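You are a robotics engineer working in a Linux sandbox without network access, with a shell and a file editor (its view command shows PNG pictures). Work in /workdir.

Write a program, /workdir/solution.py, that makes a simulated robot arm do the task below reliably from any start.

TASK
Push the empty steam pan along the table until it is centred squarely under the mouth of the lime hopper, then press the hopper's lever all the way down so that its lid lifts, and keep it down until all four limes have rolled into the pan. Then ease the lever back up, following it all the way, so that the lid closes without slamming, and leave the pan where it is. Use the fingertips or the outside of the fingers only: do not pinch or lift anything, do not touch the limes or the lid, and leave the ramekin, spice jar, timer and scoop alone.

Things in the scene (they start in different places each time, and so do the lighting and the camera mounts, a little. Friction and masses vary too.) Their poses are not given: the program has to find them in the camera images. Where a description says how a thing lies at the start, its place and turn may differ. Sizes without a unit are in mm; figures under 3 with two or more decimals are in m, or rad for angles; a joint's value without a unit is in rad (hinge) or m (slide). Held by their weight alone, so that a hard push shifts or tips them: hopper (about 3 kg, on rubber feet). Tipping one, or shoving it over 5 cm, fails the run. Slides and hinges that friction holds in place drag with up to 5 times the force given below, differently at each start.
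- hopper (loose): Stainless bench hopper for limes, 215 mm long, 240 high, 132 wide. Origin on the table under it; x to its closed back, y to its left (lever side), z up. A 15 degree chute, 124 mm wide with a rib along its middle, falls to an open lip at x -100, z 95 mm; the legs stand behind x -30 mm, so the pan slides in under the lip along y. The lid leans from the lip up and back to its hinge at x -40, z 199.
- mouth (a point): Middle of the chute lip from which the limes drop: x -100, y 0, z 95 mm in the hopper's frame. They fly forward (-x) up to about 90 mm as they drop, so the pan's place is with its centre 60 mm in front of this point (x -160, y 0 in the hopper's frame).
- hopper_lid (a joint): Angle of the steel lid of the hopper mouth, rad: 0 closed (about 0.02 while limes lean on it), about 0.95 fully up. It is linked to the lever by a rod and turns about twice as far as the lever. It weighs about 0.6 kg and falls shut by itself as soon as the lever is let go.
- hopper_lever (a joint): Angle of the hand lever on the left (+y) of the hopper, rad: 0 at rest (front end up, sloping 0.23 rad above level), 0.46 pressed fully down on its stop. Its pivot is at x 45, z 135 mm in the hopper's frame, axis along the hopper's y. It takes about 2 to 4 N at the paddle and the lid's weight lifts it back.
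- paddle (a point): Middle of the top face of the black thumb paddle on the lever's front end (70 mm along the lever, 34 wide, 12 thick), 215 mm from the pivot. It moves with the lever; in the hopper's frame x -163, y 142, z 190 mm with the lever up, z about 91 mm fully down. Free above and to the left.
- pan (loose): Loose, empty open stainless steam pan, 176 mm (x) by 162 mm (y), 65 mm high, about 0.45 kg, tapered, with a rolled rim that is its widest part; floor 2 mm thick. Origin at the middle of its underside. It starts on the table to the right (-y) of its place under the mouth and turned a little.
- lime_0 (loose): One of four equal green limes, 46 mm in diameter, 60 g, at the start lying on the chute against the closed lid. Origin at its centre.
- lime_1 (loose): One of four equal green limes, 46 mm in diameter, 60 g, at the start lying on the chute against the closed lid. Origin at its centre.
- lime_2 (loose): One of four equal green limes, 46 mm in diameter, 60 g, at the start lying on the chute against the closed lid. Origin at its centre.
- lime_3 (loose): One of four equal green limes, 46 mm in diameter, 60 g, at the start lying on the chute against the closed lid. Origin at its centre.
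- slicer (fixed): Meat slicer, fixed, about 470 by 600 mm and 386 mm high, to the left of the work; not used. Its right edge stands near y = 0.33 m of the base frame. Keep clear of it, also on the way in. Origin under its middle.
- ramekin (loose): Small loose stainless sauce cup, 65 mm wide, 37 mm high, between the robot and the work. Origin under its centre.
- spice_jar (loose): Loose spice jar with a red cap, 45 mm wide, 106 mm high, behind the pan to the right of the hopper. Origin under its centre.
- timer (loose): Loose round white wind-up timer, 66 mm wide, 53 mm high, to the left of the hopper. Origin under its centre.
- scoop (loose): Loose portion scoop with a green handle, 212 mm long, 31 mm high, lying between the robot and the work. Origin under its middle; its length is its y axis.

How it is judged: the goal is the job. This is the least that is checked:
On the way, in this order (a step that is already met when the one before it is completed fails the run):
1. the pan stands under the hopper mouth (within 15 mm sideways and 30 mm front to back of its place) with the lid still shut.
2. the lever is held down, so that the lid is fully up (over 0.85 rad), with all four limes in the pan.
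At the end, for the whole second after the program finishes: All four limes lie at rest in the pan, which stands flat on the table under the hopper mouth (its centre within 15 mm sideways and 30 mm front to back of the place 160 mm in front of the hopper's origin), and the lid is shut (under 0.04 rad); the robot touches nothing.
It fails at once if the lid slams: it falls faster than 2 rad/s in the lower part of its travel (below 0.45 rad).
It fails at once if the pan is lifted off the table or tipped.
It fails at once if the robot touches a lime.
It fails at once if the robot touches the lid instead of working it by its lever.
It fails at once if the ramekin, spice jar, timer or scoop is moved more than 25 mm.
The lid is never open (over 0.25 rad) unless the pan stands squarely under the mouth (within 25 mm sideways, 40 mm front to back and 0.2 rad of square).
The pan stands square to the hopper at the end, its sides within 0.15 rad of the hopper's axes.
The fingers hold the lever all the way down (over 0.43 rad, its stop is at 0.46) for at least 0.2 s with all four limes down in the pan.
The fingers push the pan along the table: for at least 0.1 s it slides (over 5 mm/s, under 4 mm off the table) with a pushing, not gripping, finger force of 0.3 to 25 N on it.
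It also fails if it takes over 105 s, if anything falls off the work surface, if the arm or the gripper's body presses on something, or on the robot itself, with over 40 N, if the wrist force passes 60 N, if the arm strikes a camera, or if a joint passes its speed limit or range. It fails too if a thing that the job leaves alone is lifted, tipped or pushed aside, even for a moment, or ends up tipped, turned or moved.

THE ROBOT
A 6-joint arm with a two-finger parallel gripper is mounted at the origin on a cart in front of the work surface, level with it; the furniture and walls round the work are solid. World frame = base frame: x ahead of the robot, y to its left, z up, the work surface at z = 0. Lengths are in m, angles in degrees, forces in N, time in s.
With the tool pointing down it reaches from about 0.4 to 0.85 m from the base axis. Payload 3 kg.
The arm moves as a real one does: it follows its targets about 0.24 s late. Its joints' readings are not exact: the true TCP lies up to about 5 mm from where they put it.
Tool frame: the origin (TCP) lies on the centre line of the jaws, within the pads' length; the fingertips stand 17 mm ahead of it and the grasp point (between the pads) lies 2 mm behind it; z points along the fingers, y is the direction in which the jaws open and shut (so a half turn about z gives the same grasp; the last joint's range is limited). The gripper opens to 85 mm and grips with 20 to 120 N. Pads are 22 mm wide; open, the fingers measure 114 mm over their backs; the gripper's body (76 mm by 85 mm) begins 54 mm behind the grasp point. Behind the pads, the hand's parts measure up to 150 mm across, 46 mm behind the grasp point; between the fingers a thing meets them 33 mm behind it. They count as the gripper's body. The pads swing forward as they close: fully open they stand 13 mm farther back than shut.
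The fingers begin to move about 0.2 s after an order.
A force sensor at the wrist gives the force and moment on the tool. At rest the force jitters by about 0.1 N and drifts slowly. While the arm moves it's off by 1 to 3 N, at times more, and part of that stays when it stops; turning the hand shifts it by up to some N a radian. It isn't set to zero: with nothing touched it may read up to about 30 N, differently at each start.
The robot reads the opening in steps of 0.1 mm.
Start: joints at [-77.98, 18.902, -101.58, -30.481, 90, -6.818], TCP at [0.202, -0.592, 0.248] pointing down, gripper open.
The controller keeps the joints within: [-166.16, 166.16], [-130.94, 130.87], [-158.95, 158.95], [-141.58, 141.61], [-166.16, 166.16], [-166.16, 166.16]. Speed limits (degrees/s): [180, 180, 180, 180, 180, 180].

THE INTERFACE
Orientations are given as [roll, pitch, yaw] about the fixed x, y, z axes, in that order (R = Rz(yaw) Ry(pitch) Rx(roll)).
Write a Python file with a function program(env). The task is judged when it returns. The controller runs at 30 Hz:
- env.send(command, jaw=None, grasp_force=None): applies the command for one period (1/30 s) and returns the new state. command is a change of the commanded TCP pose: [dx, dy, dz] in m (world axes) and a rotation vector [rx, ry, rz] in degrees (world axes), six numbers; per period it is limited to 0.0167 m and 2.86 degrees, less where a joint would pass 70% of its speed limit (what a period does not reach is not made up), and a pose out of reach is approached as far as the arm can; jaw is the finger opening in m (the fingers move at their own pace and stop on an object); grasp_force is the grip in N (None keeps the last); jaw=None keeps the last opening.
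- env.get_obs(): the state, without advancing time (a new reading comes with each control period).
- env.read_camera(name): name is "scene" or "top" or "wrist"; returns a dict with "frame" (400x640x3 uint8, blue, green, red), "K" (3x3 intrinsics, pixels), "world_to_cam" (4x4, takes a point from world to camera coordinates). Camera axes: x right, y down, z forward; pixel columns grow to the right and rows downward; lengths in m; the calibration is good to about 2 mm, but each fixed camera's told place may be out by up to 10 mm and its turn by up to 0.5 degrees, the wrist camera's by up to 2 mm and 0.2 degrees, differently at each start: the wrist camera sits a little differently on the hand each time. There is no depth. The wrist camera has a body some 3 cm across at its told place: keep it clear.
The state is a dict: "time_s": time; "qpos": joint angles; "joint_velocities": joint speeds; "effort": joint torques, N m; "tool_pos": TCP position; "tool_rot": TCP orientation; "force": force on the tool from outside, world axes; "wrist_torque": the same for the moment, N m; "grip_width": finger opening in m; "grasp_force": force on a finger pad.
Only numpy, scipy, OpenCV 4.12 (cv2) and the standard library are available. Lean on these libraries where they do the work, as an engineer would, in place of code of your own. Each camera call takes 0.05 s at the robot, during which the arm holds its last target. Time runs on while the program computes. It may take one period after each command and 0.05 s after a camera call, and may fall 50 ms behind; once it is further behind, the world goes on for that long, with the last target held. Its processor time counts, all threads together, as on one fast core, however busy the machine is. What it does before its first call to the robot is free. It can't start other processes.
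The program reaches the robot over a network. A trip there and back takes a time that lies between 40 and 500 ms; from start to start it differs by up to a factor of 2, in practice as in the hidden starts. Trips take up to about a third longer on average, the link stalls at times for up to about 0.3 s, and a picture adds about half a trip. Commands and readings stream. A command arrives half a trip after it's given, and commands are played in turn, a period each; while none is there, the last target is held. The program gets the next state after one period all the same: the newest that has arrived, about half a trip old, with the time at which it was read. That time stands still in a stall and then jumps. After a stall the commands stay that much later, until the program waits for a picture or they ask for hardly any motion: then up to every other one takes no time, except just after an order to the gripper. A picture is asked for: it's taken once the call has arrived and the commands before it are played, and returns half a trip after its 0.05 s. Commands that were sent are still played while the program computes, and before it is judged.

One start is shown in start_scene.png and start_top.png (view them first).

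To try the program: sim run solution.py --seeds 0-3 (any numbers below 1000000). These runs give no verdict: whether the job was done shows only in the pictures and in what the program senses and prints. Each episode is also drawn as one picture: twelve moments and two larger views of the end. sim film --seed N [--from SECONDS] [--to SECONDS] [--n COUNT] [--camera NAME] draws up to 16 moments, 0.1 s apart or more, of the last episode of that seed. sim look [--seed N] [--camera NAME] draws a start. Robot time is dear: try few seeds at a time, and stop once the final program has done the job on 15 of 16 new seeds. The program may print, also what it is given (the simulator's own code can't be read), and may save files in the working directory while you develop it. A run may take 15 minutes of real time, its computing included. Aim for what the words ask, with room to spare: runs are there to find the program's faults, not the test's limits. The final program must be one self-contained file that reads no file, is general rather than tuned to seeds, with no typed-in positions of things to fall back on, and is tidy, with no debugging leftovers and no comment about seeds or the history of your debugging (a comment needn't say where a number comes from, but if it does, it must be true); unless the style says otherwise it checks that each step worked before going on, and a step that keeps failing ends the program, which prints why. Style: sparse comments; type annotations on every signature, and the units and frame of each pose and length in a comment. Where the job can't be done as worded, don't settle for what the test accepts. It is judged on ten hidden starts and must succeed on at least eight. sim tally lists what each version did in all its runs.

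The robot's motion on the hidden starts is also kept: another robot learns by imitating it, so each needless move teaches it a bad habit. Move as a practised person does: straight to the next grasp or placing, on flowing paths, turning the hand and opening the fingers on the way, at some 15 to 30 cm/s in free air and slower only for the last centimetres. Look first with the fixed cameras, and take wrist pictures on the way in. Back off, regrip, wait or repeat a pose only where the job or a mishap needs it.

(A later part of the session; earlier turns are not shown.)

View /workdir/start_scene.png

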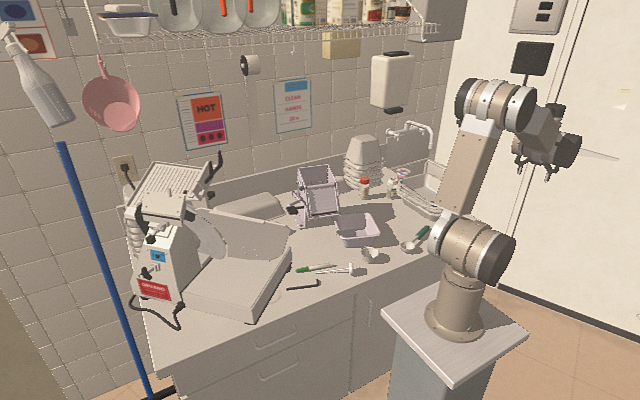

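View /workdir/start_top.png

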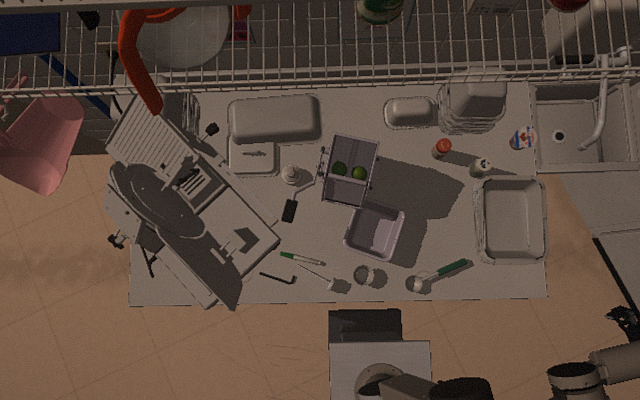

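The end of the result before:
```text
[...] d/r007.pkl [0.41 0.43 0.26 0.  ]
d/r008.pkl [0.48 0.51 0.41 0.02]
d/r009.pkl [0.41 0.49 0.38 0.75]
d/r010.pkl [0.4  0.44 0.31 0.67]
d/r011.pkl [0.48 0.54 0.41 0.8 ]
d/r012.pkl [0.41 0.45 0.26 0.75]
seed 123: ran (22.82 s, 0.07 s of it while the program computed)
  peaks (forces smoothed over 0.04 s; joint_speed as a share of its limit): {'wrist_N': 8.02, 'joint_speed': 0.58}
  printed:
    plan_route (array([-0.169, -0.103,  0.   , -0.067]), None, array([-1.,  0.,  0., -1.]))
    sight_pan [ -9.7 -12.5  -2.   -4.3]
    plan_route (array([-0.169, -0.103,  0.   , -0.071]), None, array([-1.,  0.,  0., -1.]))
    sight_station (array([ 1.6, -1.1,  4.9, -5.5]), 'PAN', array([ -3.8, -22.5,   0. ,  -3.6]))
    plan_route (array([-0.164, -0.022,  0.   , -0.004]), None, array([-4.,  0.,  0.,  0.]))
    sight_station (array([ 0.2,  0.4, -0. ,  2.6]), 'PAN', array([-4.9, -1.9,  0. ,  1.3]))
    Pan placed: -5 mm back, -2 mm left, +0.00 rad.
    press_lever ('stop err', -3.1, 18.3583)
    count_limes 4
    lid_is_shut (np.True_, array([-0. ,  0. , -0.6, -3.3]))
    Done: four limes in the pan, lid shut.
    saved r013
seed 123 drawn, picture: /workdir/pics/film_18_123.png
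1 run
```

```bash
cd /workdir; awk 'length>120{print FILENAME": "FNR": "length}' solution.py; sed -n '/^def plan_route/,$p' solution.py; sim run solution.py --seeds 2000-2007
```

```text
def plan_route(start: Array, ramekin: Array | None) -> Array:
    """Pan poses, hopper frame like the arguments, that two fingers can push it through to its place."""
    if start[1] > -0.05:  # too near to steer: push it straight and square
        return bezier([start[0], start[1] - 0.012, 0.0, 0.0], [start[0], 0.0, 0.0, 0.0])

    def route(knots: Array) -> Array:
        ys = np.linspace(start[1], knots[6], 4)[1:]
        return bezier(start, *np.column_stack([knots[:3], ys, np.zeros(3), knots[3:6]]))

    def residuals(knots: Array) -> Array:
        poses = route(knots)
        x, y, _, yaw = poses.T
        drift, swing = np.gradient(x, y), np.gradient(yaw, y)
        slip = drift + yaw
        # Where the line of force crosses the pushed rim: it has to stay between the fingers.
        thrust = PAN_GYRATION ** 2 * swing - PAN_HALF[1] * slip - rim_slide(poses[-1])
        back = x + PAN_HALF[0] + PAN_HALF[1] * np.abs(yaw)
        terms = [(poses[-1] - PAN_PLACE) / [0.002, 0.001, 1.0, 0.005], drift / 0.5, swing / 3.0, thrust / 0.1,
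                 np.maximum(np.abs(thrust) - 0.028, 0) / 0.0005, np.maximum(np.abs(slip) - 0.35, 0) / 0.005,
                 np.maximum(back - LEGS_FRONT + 0.008, 0) / 0.0003]
        if ramekin is not None:
            dx, dy = ramekin[0] - x, ramekin[1] - y
            local = np.abs([dx * np.cos(yaw) + dy * np.sin(yaw), dy * np.cos(yaw) - dx * np.sin(yaw)]).T
            gap = np.linalg.norm(np.maximum(local - PAN_WAIST + PAN_CORNER, 0), axis=1) - PAN_CORNER - RAMEKIN_RADIUS
            terms.append(np.maximum(0.007 - gap, 0) / 0.0007)
        return np.concatenate(terms)

    # Knots: three x, three yaws and the final y. The end keeps inside the place's tolerance.
    middle = np.append(np.full(3, PAN_PLACE[0]), np.zeros(4))
    freedom = np.array([0.08, 0.08, 0.023, 0.6, 0.6, 0.05, 0.004])
    fit = least_squares(residuals, middle, bounds=(middle - freedom, middle + freedom), x_scale=freedom, ftol=1e-3)
    return route(fit.x)


def push_pan(arm: Arm, hopper: Array, route: Array) -> None:
    """Come down beside the pan, push it along `route` (hopper frame) and go on to above the paddle."""
    slide = rim_slide(route[-1])
    pans = [compose(hopper, pose) for pose in route]
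    push = np.array([behind(pan, 0.0, PUSH_HEIGHT, slide) for pan in pans])
    down, clear = (behind(pan, PUSH_GAP, PUSH_HEIGHT, slide) for pan in (pans[0], pans[-1]))
    arm.follow([(bezier(arm.pose, raised(down, 0.07), raised(down, 0.02)), 0.18),
                (bezier(raised(down, 0.02), down, down, push[0]), 0.05),
                (push, 0.09)])
    arm.hold(0.2)  # the arm is still finishing the push
    over = raised(on_paddle(hopper, 0.0), 0.04)
    arm.follow([(bezier(arm.pose, clear, clear, raised(clear, 0.03)), 0.10),
                (bezier(raised(clear, 0.03), raised(clear, 0.16), raised(0.3 * clear + 0.7 * over, 0.09), over),
                 FREE_SPEED)], jaw=0.0)


def place_pan(arm: Arm, hopper: Array, pan: Array, ramekin: Array | None) -> tuple[Array, Array]:
    """Get the pan under the mouth. Returns hopper and pan as seen from above the paddle."""
    for attempt in range(3):
        route = plan_route(relative(hopper, pan), ramekin)
        above = behind(compose(hopper, route[0]), PUSH_GAP, LOOK_HEIGHT, rim_slide(route[-1]))
        arm.follow([(bezier(arm.pose, raised(above, 0.07), above), FREE_SPEED)], jaw=PUSH_OPENING)
        if attempt == 0:
            # The top camera's mounting error shifts hopper and pan alike.
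            seen = arm.see("wrist", "the pan", sight_pan, hopper, pan)
            hopper = hopper + np.append(seen[:3] - pan[:3], 0.0)
            route = plan_route(relative(hopper, seen), ramekin)
        push_pan(arm, hopper, route)

        hopper, pan = arm.see("wrist", "the hopper and the pan", sight_station, hopper, route[-1])
        back, left, _, skew = relative(hopper, pan) - PAN_PLACE
        if left > -0.010 and abs(skew) < 0.09:
            break  # neither short nor askew, so another push would not help
    if abs(back) > 0.030 or abs(left) > 0.014 or abs(skew) > 0.13:
        raise TaskError(f"the pan is off its place by {back * 1000:.0f} mm front to back, "
                        f"{left * 1000:.0f} mm sideways and {skew:.2f} rad")
    if route[-1, 0] - PAN_PLACE[0] > 0.005 and ramekin is not None:
        print("The ramekin is in the way, so the pan is set back from its place.")
    print(f"Pan placed: {back * 1000:+.0f} mm back, {left * 1000:+.0f} mm left, {skew:+.2f} rad.")
    return hopper, pan


def press_lever(arm: Arm, hopper: Array) -> None:
    """Press the paddle down and feel for the stop gently, since some 10 N on it rock the hopper."""
    touch = on_paddle(hopper, 0.0)
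    arc = np.array([on_paddle(hopper, angle) for angle in np.linspace(0.0, LEVER_STOP - 0.018, 40)])
    arm.follow([(bezier(arm.pose, raised(touch, 0.02), raised(touch, 0.008)), 0.12),
                (bezier(raised(touch, 0.008), touch), 0.06),
                (arc, 0.08)], end_speed=CREEP_SPEED)
    bottom = on_paddle(hopper, LEVER_STOP)[2]
    forces = []  # N, base frame
    while arm.pose[2] > bottom - 0.010:
        arm.step(raised(arm.pose, -CREEP_SPEED * PERIOD))
        forces.append(arm.state["force"])
        height = arm.state["tool_pos"][2]
        if len(forces) > 6 and height < bottom + 0.005:
            rise = forces[-1] - np.median(forces[-16:-5], axis=0)
            if rise[2] > 1.2 and np.linalg.norm(rise) > 2.5:
                arm.step(raised(arm.pose, height - 0.0003 - arm.pose[2]))
                return
    raise TaskError("the lever's stop cannot be felt")


def await_limes(arm: Arm, hopper: Array, pan: Array) -> bool:
    """Keep the lever down until all four limes are in the pan, for some 4 s at most."""
    for _ in range(9):
        count = count_limes(arm.look("wrist"), hopper, pan)
        arm.hold(0.3)
        if count >= 4:
            return True
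    return False


def release_lever(arm: Arm, hopper: Array) -> None:
    """Rise with the paddle, slowly enough for the lid to close softly, and lift off it."""
    arc = [on_paddle(hopper, angle) for angle in np.linspace(LEVER_STOP, -0.02, 40)]
    arc = np.array([arm.pose] + [pose for pose in arc if pose[2] > arm.pose[2] + 0.002])
    arm.follow([(arc, 0.07), (bezier(arc[-1], raised(arc[-1], 0.04)), 0.15)])


def empty_hopper(arm: Arm, hopper: Array, pan: Array) -> None:
    for _ in range(2):
        try:
            press_lever(arm, hopper)
            all_down = await_limes(arm, hopper, pan)
        finally:
            release_lever(arm, hopper)
        if all_down:
            return
    raise TaskError("fewer than four limes can be seen in the pan")


def program(env: Any) -> None:
    arm = Arm(env)
    try:
        hopper, pan, ramekin = arm.see("top", "the hopper and the pan", survey)
        hopper, pan = place_pan(arm, hopper, pan, ramekin)
        empty_hopper(arm, hopper, pan)
        if not any(lid_is_shut(arm.look("wrist"), hopper) for _ in range(3)):
            raise TaskError("the lid has not shut")
    except TaskError as error:
        print(f"Stopped: {error}.")
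    else:
        print("Done: four limes in the pan, lid shut.")
seed 2000: ran (16.75 s, 0.12 s of it while the program computed)
  peaks (forces smoothed over 0.04 s; joint_speed as a share of its limit): {'wrist_N': 7.33, 'joint_speed': 0.56}
  printed:
    Pan placed: +1 mm back, +0 mm left, +0.00 rad.
    Done: four limes in the pan, lid shut.
seed 2001: ran (17.82 s, 0.12 s of it while the program computed)
  peaks (forces smoothed over 0.04 s; joint_speed as a share of its limit): {'wrist_N': 15.73, 'joint_speed': 0.57}
  printed:
    Pan placed: +1 mm back, -4 mm left, +0.02 rad.
    Done: four limes in the pan, lid shut.
seed 2002: ran (16.5 s, 0.12 s of it while the program computed)
  peaks (forces smoothed over 0.04 s; joint_speed as a share of its limit): {'wrist_N': 8.15, 'joint_speed': 0.55}
  printed:
    Pan placed: -1 mm back, -1 mm left, +0.02 rad.
    Done: four limes in the pan, lid shut.
seed 2003: ran (16.54 s, 0.12 s of it while the program computed)
  peaks (forces smoothed over 0.04 s; joint_speed as a share of its limit): {'wrist_N': 9.85, 'joint_speed': 0.56}
  printed:
    The ramekin is in the way, so the pan is set back from its place.
    Pan placed: +18 mm back, -1 mm left, -0.00 rad.
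    Done: four limes in the pan, lid shut.
seed 2004: ran (15.87 s, 0.14 s of it while the program computed)
  peaks (forces smoothed over 0.04 s; joint_speed as a share of its limit): {'wrist_N': 13.13, 'joint_speed': 0.56}
  printed:
    Pan placed: +1 mm back, +2 mm left, +0.01 rad.
    Done: four limes in the pan, lid shut.
seed 2005: ran (17.26 s, 0.12 s of it while the program computed)
  peaks (forces smoothed over 0.04 s; joint_speed as a share of its limit): {'wrist_N': 12.94, 'joint_speed': 0.56}
  printed:
    Pan placed: -2 mm back, +0 mm left, +0.01 rad.
    Done: four limes in the pan, lid shut.
seed 2006: ran (16.76 s, 0.11 s of it while the program computed)
  peaks (forces smoothed over 0.04 s; joint_speed as a share of its limit): {'wrist_N': 7.14, 'joint_speed': 0.55}
  printed:
    Pan placed: -5 mm back, -1 mm left, +0.02 rad.
    Done: four limes in the pan, lid shut.
seed 2007: ran (17.28 s, 0.15 s of it while the program computed)
  peaks (forces smoothed over 0.04 s; joint_speed as a share of its limit): {'wrist_N': 11.83, 'joint_speed': 0.56}
  printed:
    Pan placed: +0 mm back, -1 mm left, +0.00 rad.
    Done: four limes in the pan, lid shut.
seed 2000 drawn, picture: /workdir/pics/film_26_2000.png
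seed 2001 drawn, picture: /workdir/pics/film_26_2001.png
seed 2002 drawn, picture: /workdir/pics/film_26_2002.png
seed 2003 drawn, picture: /workdir/pics/film_26_2003.png
seed 2004 drawn, picture: /workdir/pics/film_26_2004.png
seed 2005 drawn, picture: /workdir/pics/film_26_2005.png
seed 2006 drawn, picture: /workdir/pics/film_26_2006.png
seed 2007 drawn, picture: /workdir/pics/film_26_2007.png
8 run
```

```bash
cd /workdir; sim run solution.py --seeds 2008-2015 | grep -v drawn; python3 -c "
import cv2,glob,numpy as np
for name,R in (('v',range(2000,2008)),('v2',range(2008,2016))):
    t=[]
    for s in R:
        im=cv2.imread(glob.glob(f'pics/film_*_{s}.png')[0]); a=im[675:,:600]; b=cv2.resize(im[775:1015,800:1050],(400,450),interpolation=cv2.INTER_CUBIC); x=np.hstack([a[:,100:],b]); cv2.putText(x,str(s),(5,30),0,.8,(0,255,255),2); t.append(x)
    cv2.imwrite(name+'.png',np.vstack([np.hstack(t[i:i+2]) for i in range(0,8,2)]))
"
```

View /workdir/v.png

View /workdir/v2.png

```text
seed 2008: ran (16.73 s, 0.14 s of it while the program computed)
  peaks (forces smoothed over 0.04 s; joint_speed as a share of its limit): {'wrist_N': 10.06, 'joint_speed': 0.55}
  printed:
    Pan placed: -0 mm back, -4 mm left, +0.00 rad.
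    Done: four limes in the pan, lid shut.
seed 2009: ran (17.06 s, 0.12 s of it while the program computed)
  peaks (forces smoothed over 0.04 s; joint_speed as a share of its limit): {'wrist_N': 8.72, 'joint_speed': 0.57}
  printed:
    Pan placed: -1 mm back, -2 mm left, +0.02 rad.
    Done: four limes in the pan, lid shut.
seed 2010: ran (17.71 s, 0.12 s of it while the program computed)
  peaks (forces smoothed over 0.04 s; joint_speed as a share of its limit): {'wrist_N': 10.98, 'joint_speed': 0.54}
  printed:
    Pan placed: -0 mm back, +1 mm left, +0.01 rad.
    Done: four limes in the pan, lid shut.
seed 2011: ran (16.62 s, 0.15 s of it while the program computed)
  peaks (forces smoothed over 0.04 s; joint_speed as a share of its limit): {'wrist_N': 8.51, 'joint_speed': 0.55}
  printed:
    Pan placed: -4 mm back, +1 mm left, +0.02 rad.
    Done: four limes in the pan, lid shut.
seed 2012: ran (16.15 s, 0.12 s of it while the program computed)
  peaks (forces smoothed over 0.04 s; joint_speed as a share of its limit): {'wrist_N': 12.08, 'joint_speed': 0.57}
  printed:
    The ramekin is in the way, so the pan is set back from its place.
    Pan placed: +22 mm back, -0 mm left, -0.01 rad.
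    Done: four limes in the pan, lid shut.
seed 2013: ran (17.32 s, 0.1 s of it while the program computed)
  peaks (forces smoothed over 0.04 s; joint_speed as a share of its limit): {'wrist_N': 13.02, 'joint_speed': 0.55}
  printed:
    Pan placed: -2 mm back, -0 mm left, +0.02 rad.
    Done: four limes in the pan, lid shut.
seed 2014: ran (15.97 s, 0.12 s of it while the program computed)
  peaks (forces smoothed over 0.04 s; joint_speed as a share of its limit): {'wrist_N': 14.97, 'joint_speed': 0.56}
  printed:
    Pan placed: -1 mm back, -0 mm left, +0.02 rad.
    Done: four limes in the pan, lid shut.
seed 2015: ran (17.45 s, 0.12 s of it while the program computed)
  peaks (forces smoothed over 0.04 s; joint_speed as a share of its limit): {'wrist_N': 11.27, 'joint_speed': 0.55}
  printed:
    Pan placed: -0 mm back, -3 mm left, +0.01 rad.
    Done: four limes in the pan, lid shut.
8 run
```

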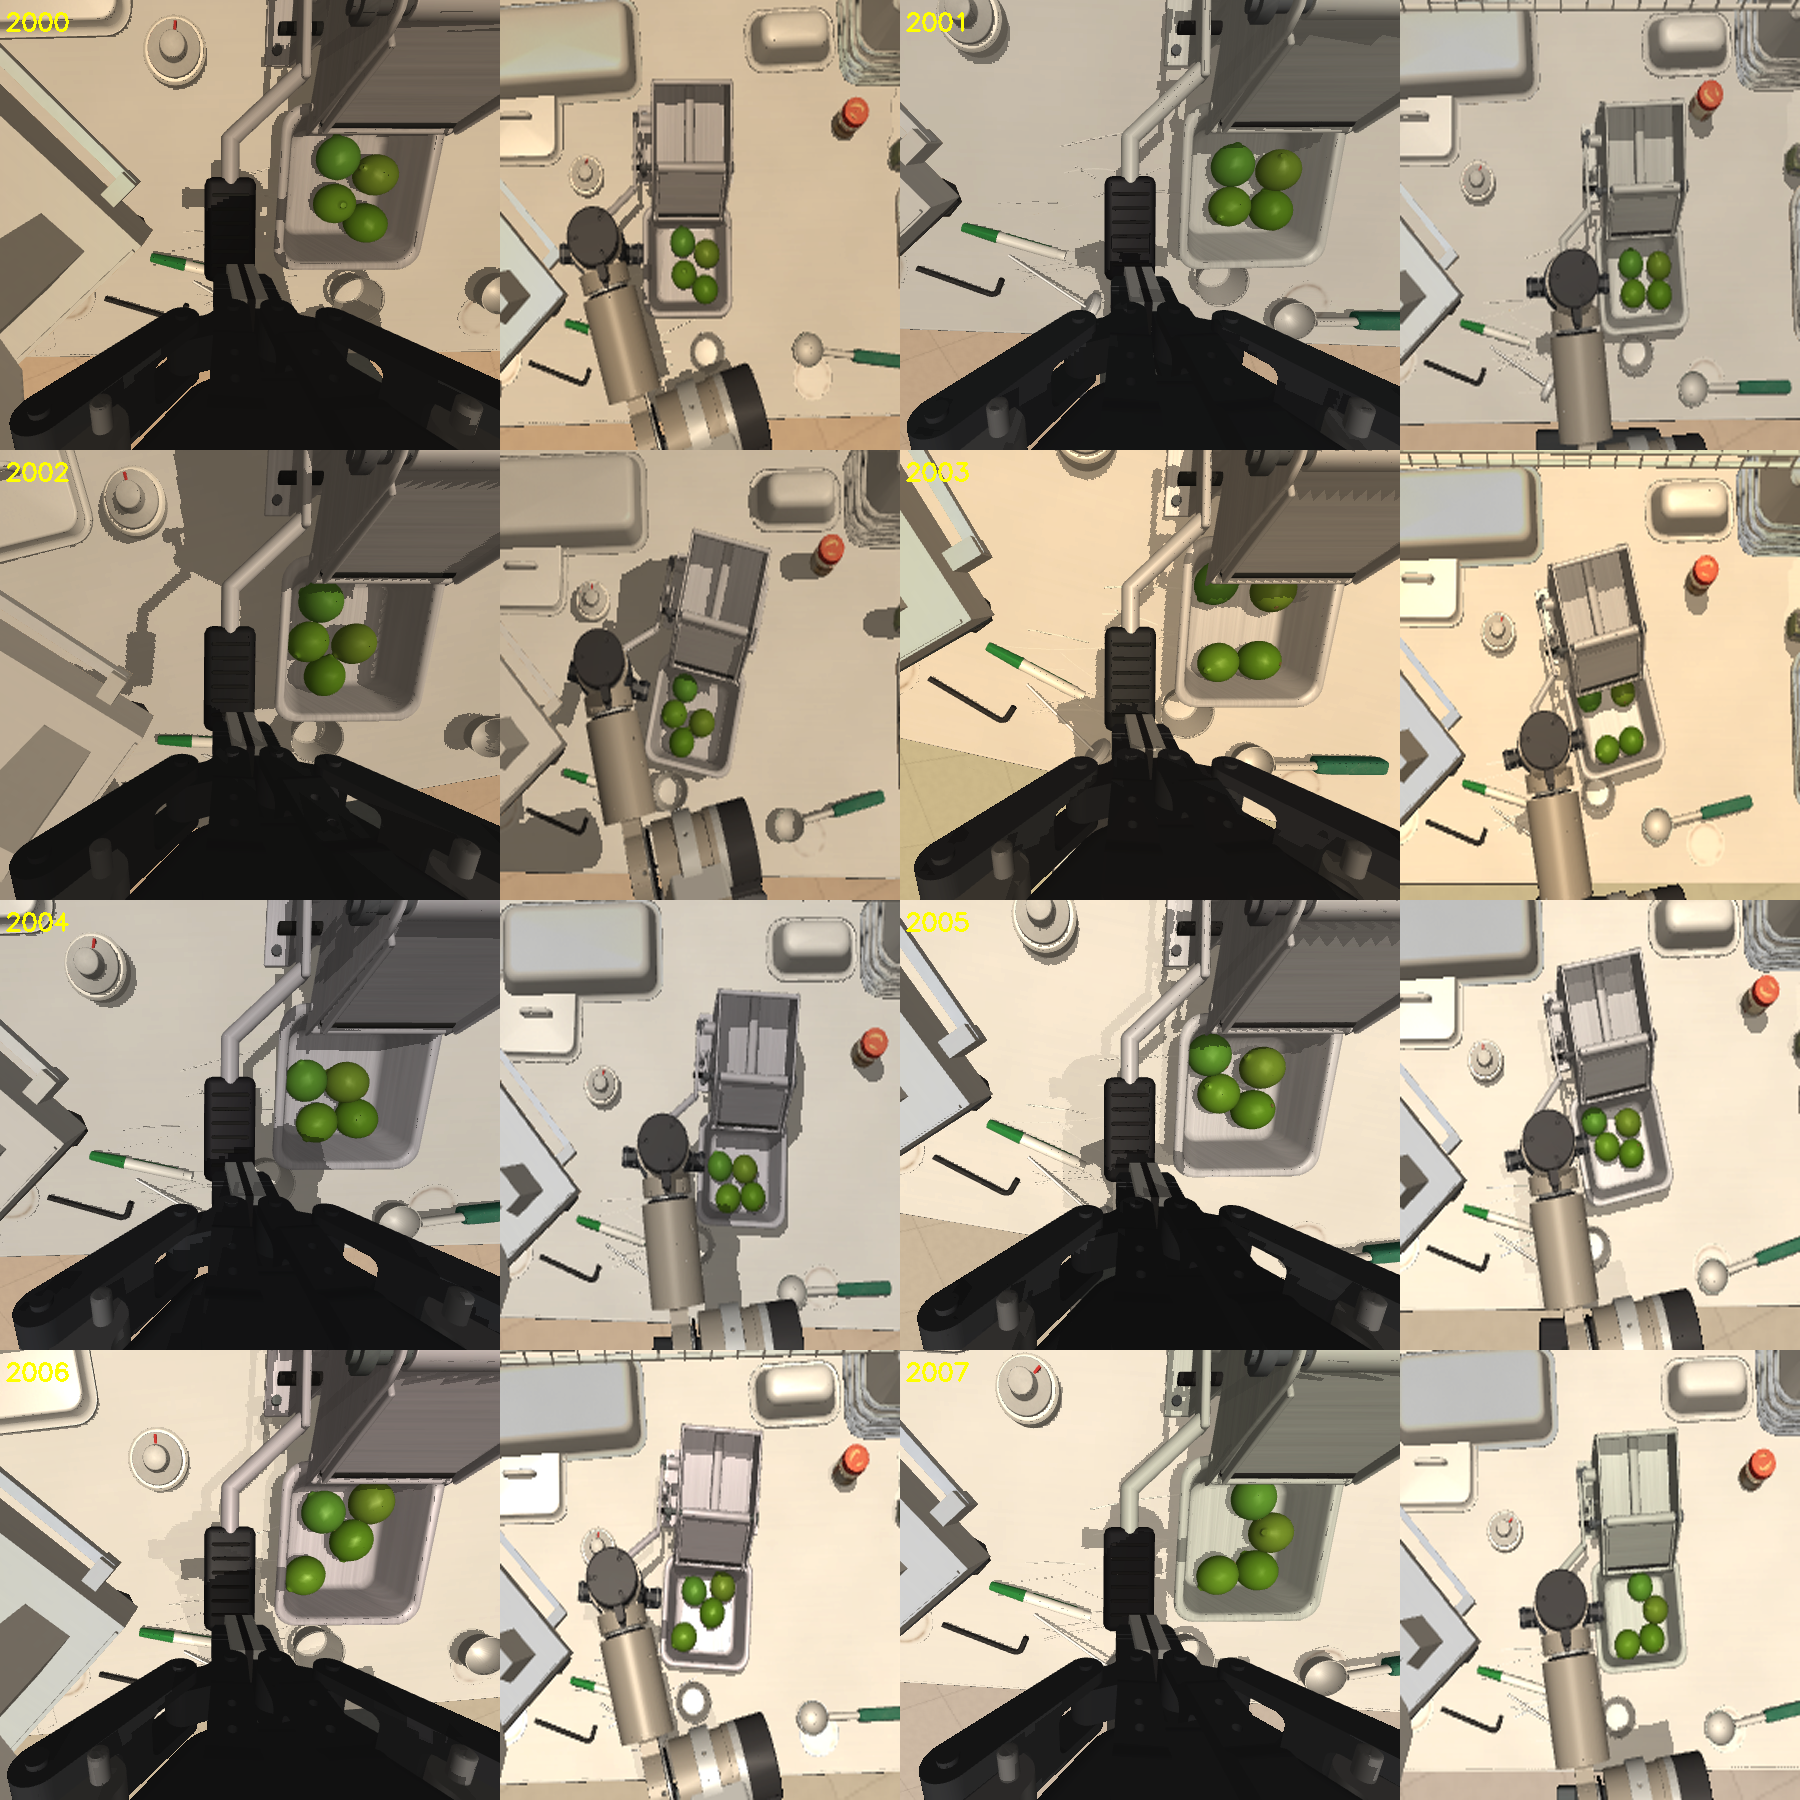

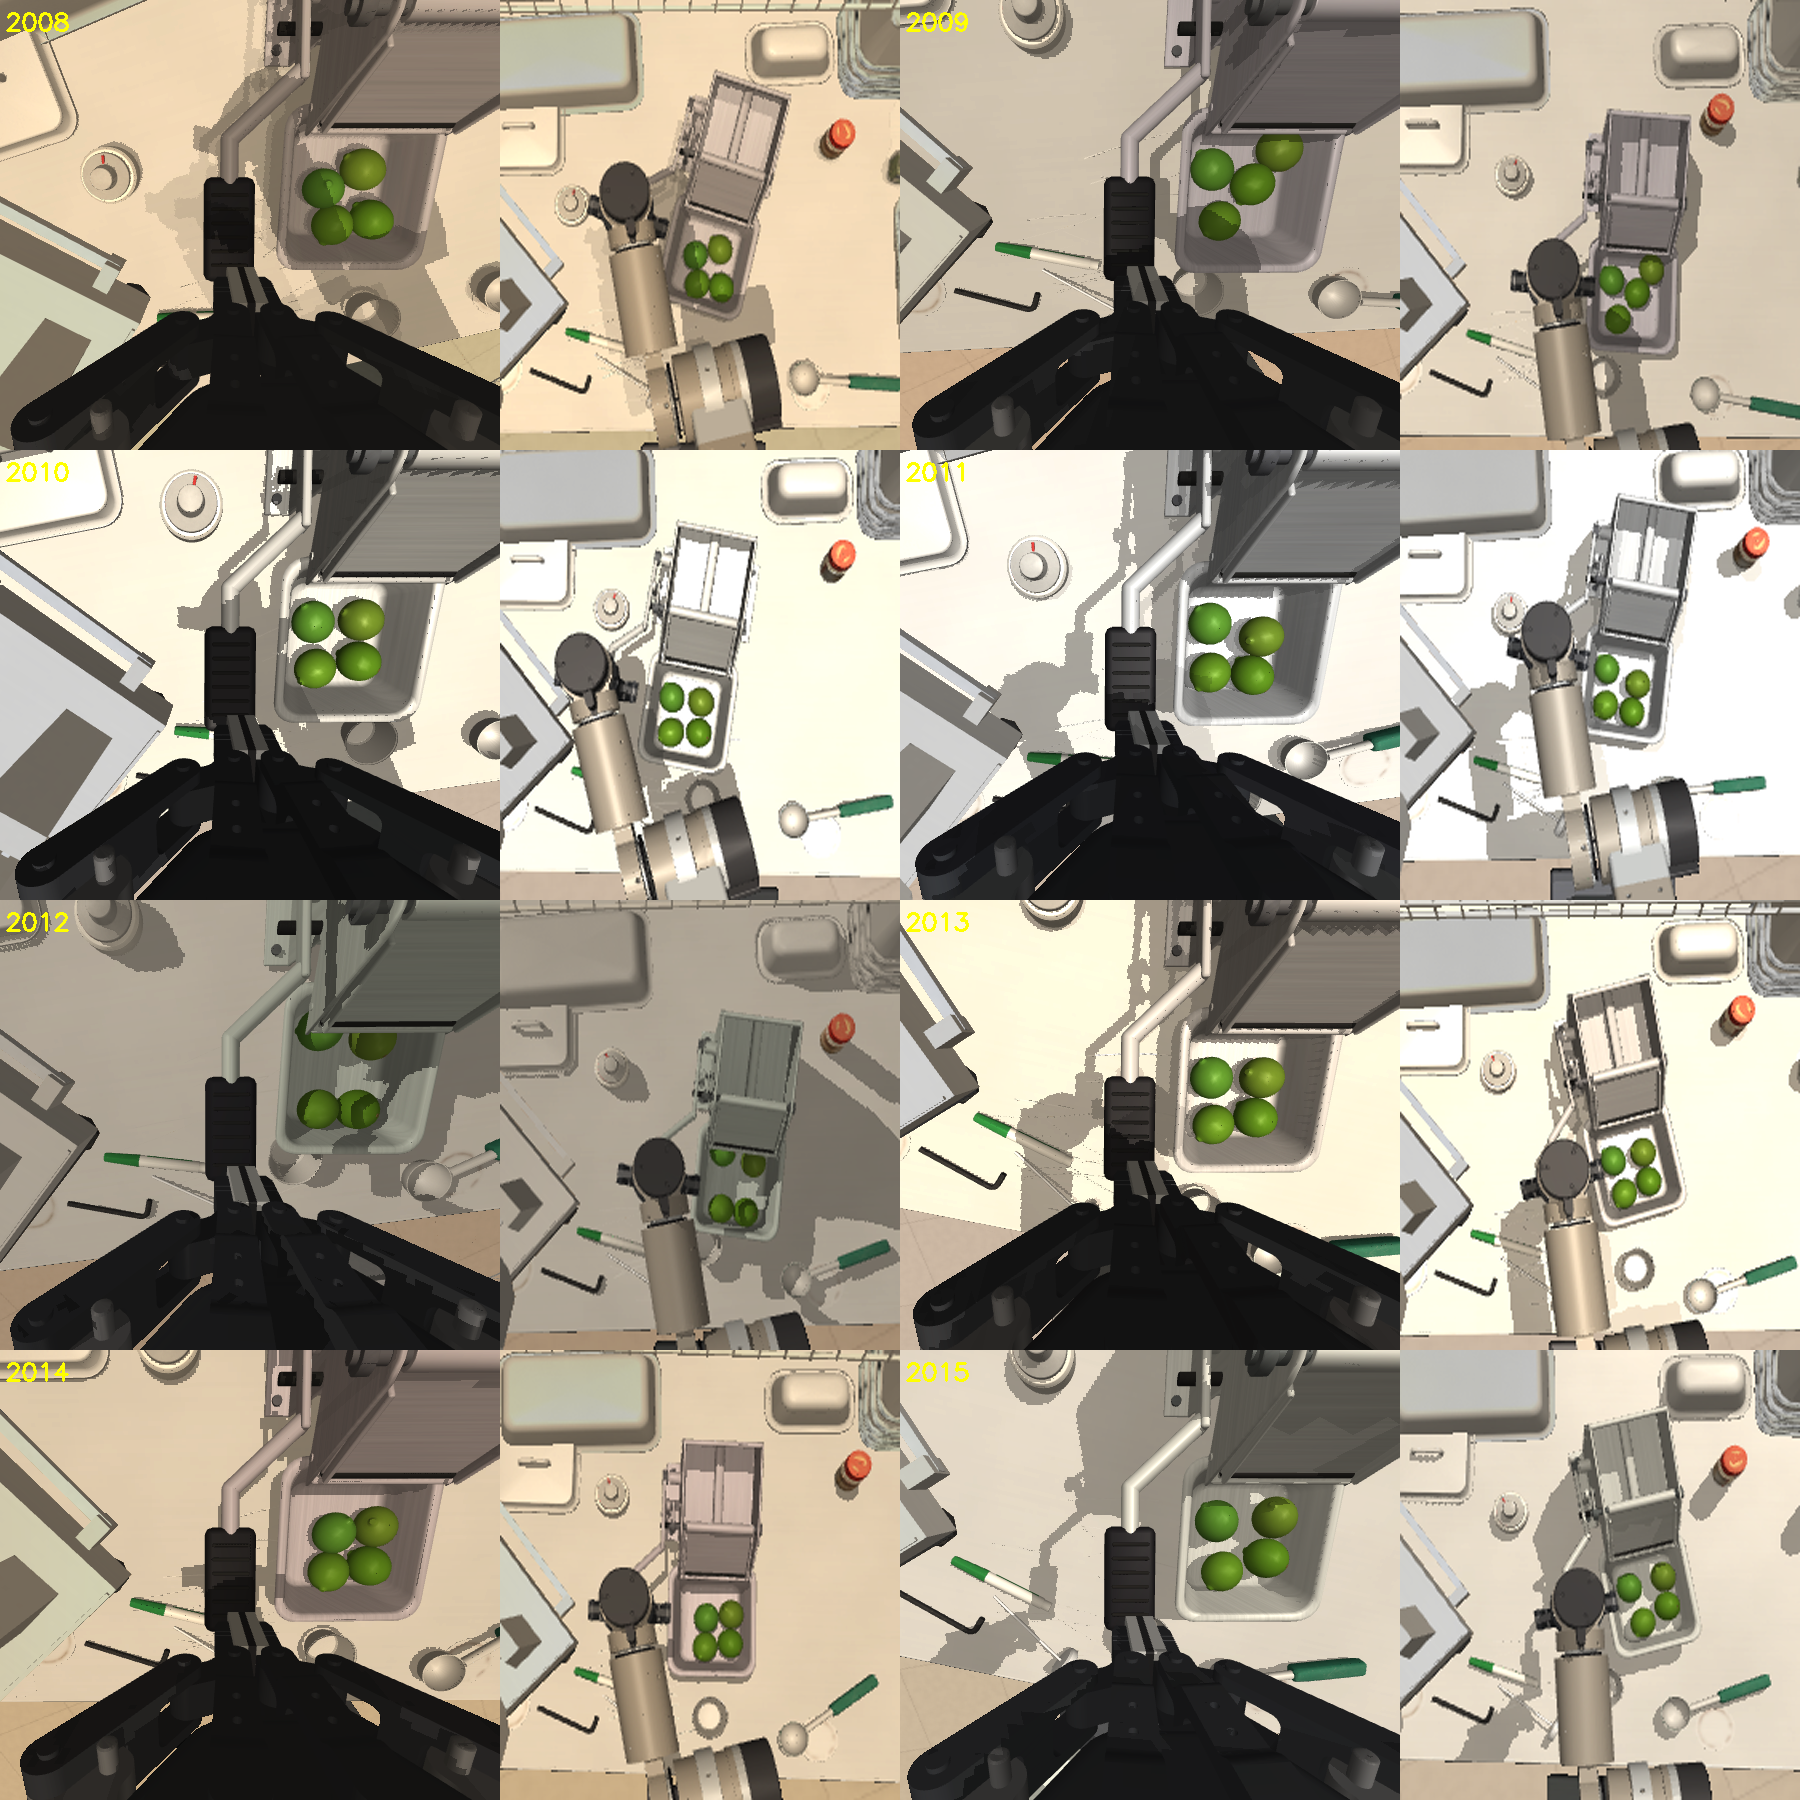

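```bash
cd /workdir; f(){ sim film "$@" | awk '{print $2}'; }; a=$(f --seed 2012 --from 0 --to 7.2 --n 2 --camera top); b=$(f --seed 2003 --from 0 --to 7.6 --n 2 --camera top); c=$(f --seed 2012 --from 4.8 --to 8.2 --n 12 --camera top); d=$(f --seed 2006 --from 15.7 --to 16.7 --n 2 --camera wrist); e=$(f --seed 2009 --from 16.0 --to 17.0 --n 2 --camera wrist); g=$(f --seed 2012 --from 0 --to 16 --n 2 --camera scene); h=$(f --seed 2003 --from 0 --to 16 --n 2 --camera top); i=$(f --seed 2012 --from 0 --to 16 --n 2 --camera top); python3 -c "
import cv2,numpy as np,sys
I=[cv2.imread(x) for x in sys.argv[1:]]; print([i.shape for i in I])
def two(im):
    w=im.shape[1]//(4 if im.shape[1]//im.shape[0]>4 else 2); return im[:,:w],im[:,w:2*w]
for im in I[3:5]:
    a,b=two(im); g=lambda f:cv2.inRange(cv2.cvtColor(f,cv2.COLOR_BGR2HSV),(26,90,12),(80,255,255))[30:]>0; print((g(a)^g(b)).sum(),g(a).sum())
rows=[]
for im in (I[6],I[7]):
    a,b=two(im); H,W=a.shape[:2]; cr=lambda f:cv2.resize(f[int(.42*H):int(.72*H),int(.4*W):int(.68*W)],(560,450),interpolation=cv2.INTER_CUBIC); rows.append(np.hstack([cr(a),cr(b),cv2.addWeighted(cr(a),.5,cr(b),.5,0)]))
cv2.imwrite('v.png',cv2.convertScaleAbs(np.vstack(rows),alpha=1.15))
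" $a $b $c $d $e $g $h $i; sim tally
```

View /workdir/v.png

```text
[(450, 1200, 3), (450, 1200, 3), (675, 1200, 3), (450, 1200, 3), (450, 1200, 3), (450, 1200, 3), (450, 1200, 3), (450, 1200, 3)]
194 6147
527 6197
version 1, probe.py: 2 runs, on seeds 0-1; peak wrist force 0 N, highest fall 0 mm, largest shift of a thing to be left alone 0 mm
version 2, probe2.py: 2 runs, on seeds 0-1; peak wrist force 1 N, highest fall 0 mm, largest shift of a thing to be left alone 0 mm
version 3, dev.py: 1 runs, on seeds 0; peak wrist force 5 N, highest fall 55 mm, largest shift of a thing to be left alone 0 mm
version 4, dev.py: 4 runs, on seeds 0-3; peak wrist force 21 N, highest fall 69 mm, largest shift of a thing to be left alone 0 mm
version 5, dev.py: 4 runs, on seeds 7,115,118,143; peak wrist force 18 N, highest fall 71 mm, largest shift of a thing to be left alone 22 mm
version 6, dev.py: 4 runs, on seeds 118,133,135,143; peak wrist force 12 N, highest fall 68 mm, largest shift of a thing to be left alone 15 mm
version 7, dev.py: 1 runs, on seeds 123; peak wrist force 8 N, highest fall 69 mm, largest shift of a thing to be left alone 0 mm
version 8, solution.py as it stands: 16 runs, on seeds 2000-2015; peak wrist force 16 N, highest fall 70 mm, largest shift of a thing to be left alone 2 mm
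```

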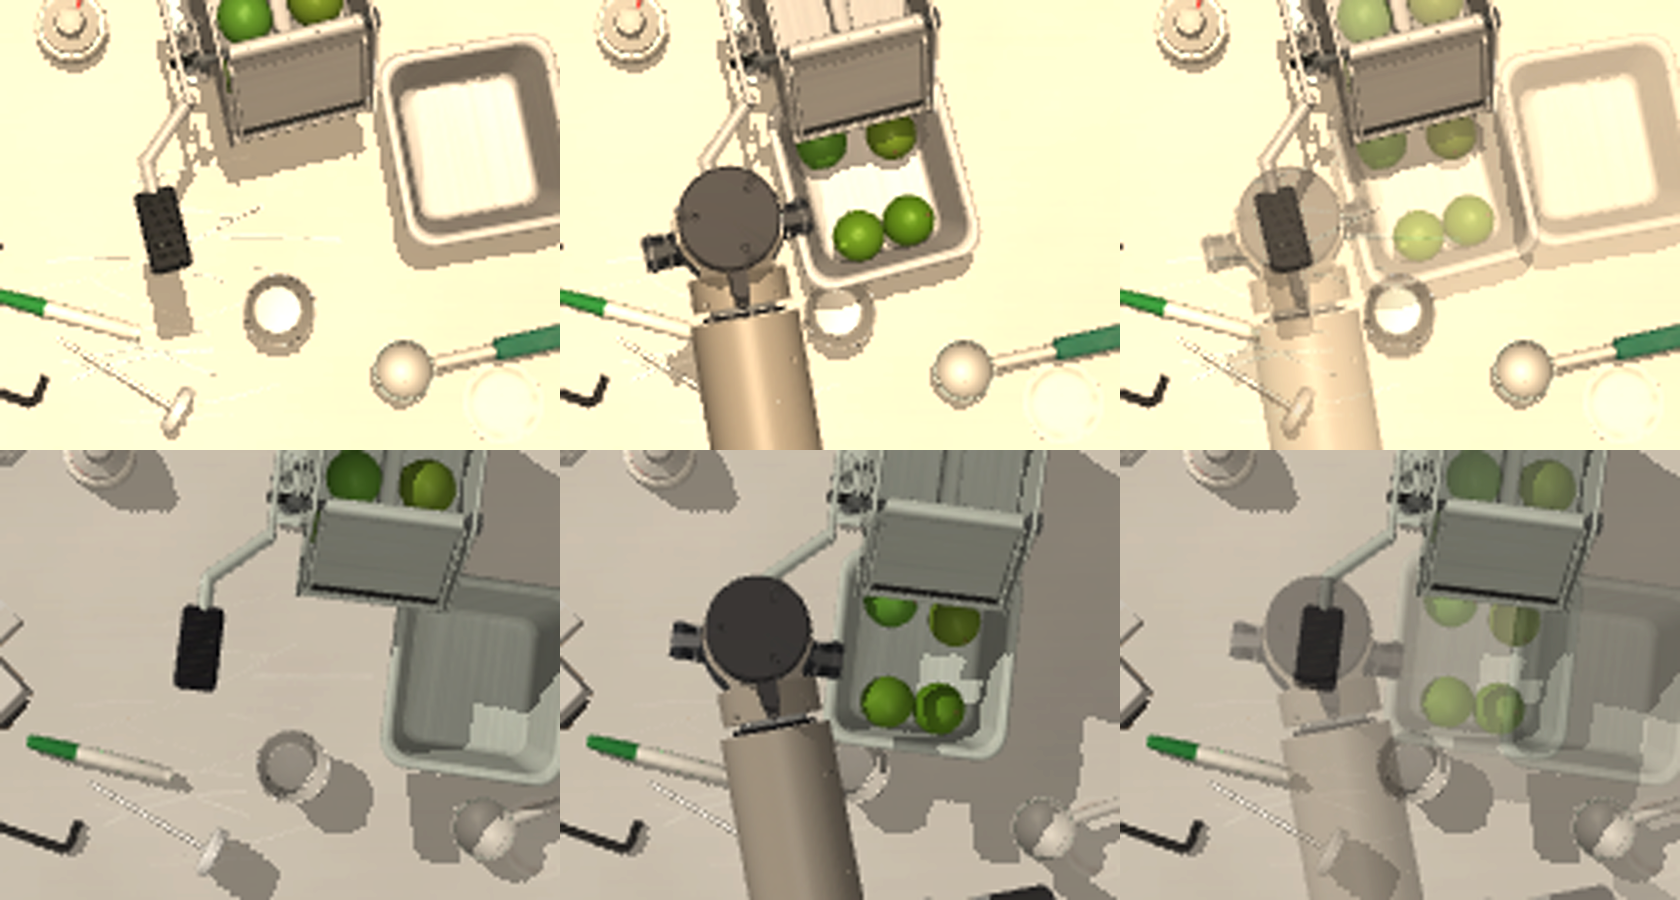

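```bash
cd /workdir; for p in "2009 16.0 17.0" "2006 15.7 16.7" "2014 14.9 15.9" "2007 16.2 17.2"; do set -- $p; x=$(sim film --seed $1 --from $2 --to $3 --n 2 --camera top | awk '{print $2}'); python3 -c "
import cv2,numpy as np
im=cv2.imread('$x'); g=lambda f:cv2.inRange(cv2.cvtColor(f[170:300,270:380],cv2.COLOR_BGR2HSV),(28,120,12),(60,255,255))>0
a,b=g(im[:,:600]),g(im[:,600:]); print($1,(a^b).sum(),a.sum())"; done; mkdir -p dev_files; mv *.py dev_files/; mv dev_files/solution.py .; mv d L v.png v2.png w0.png w1.png dev_files/; rm -rf __pycache__; ls; sim tally | tail -1
```

```text
2009 0 764
2006 0 761
2014 0 733
2007 0 758
dev_files
pics
solution.py
start_scene.png
start_top.png
version 8, solution.py as it stands: 16 runs, on seeds 2000-2015; peak wrist force 16 N, highest fall 70 mm, largest shift of a thing to be left alone 2 mm
```

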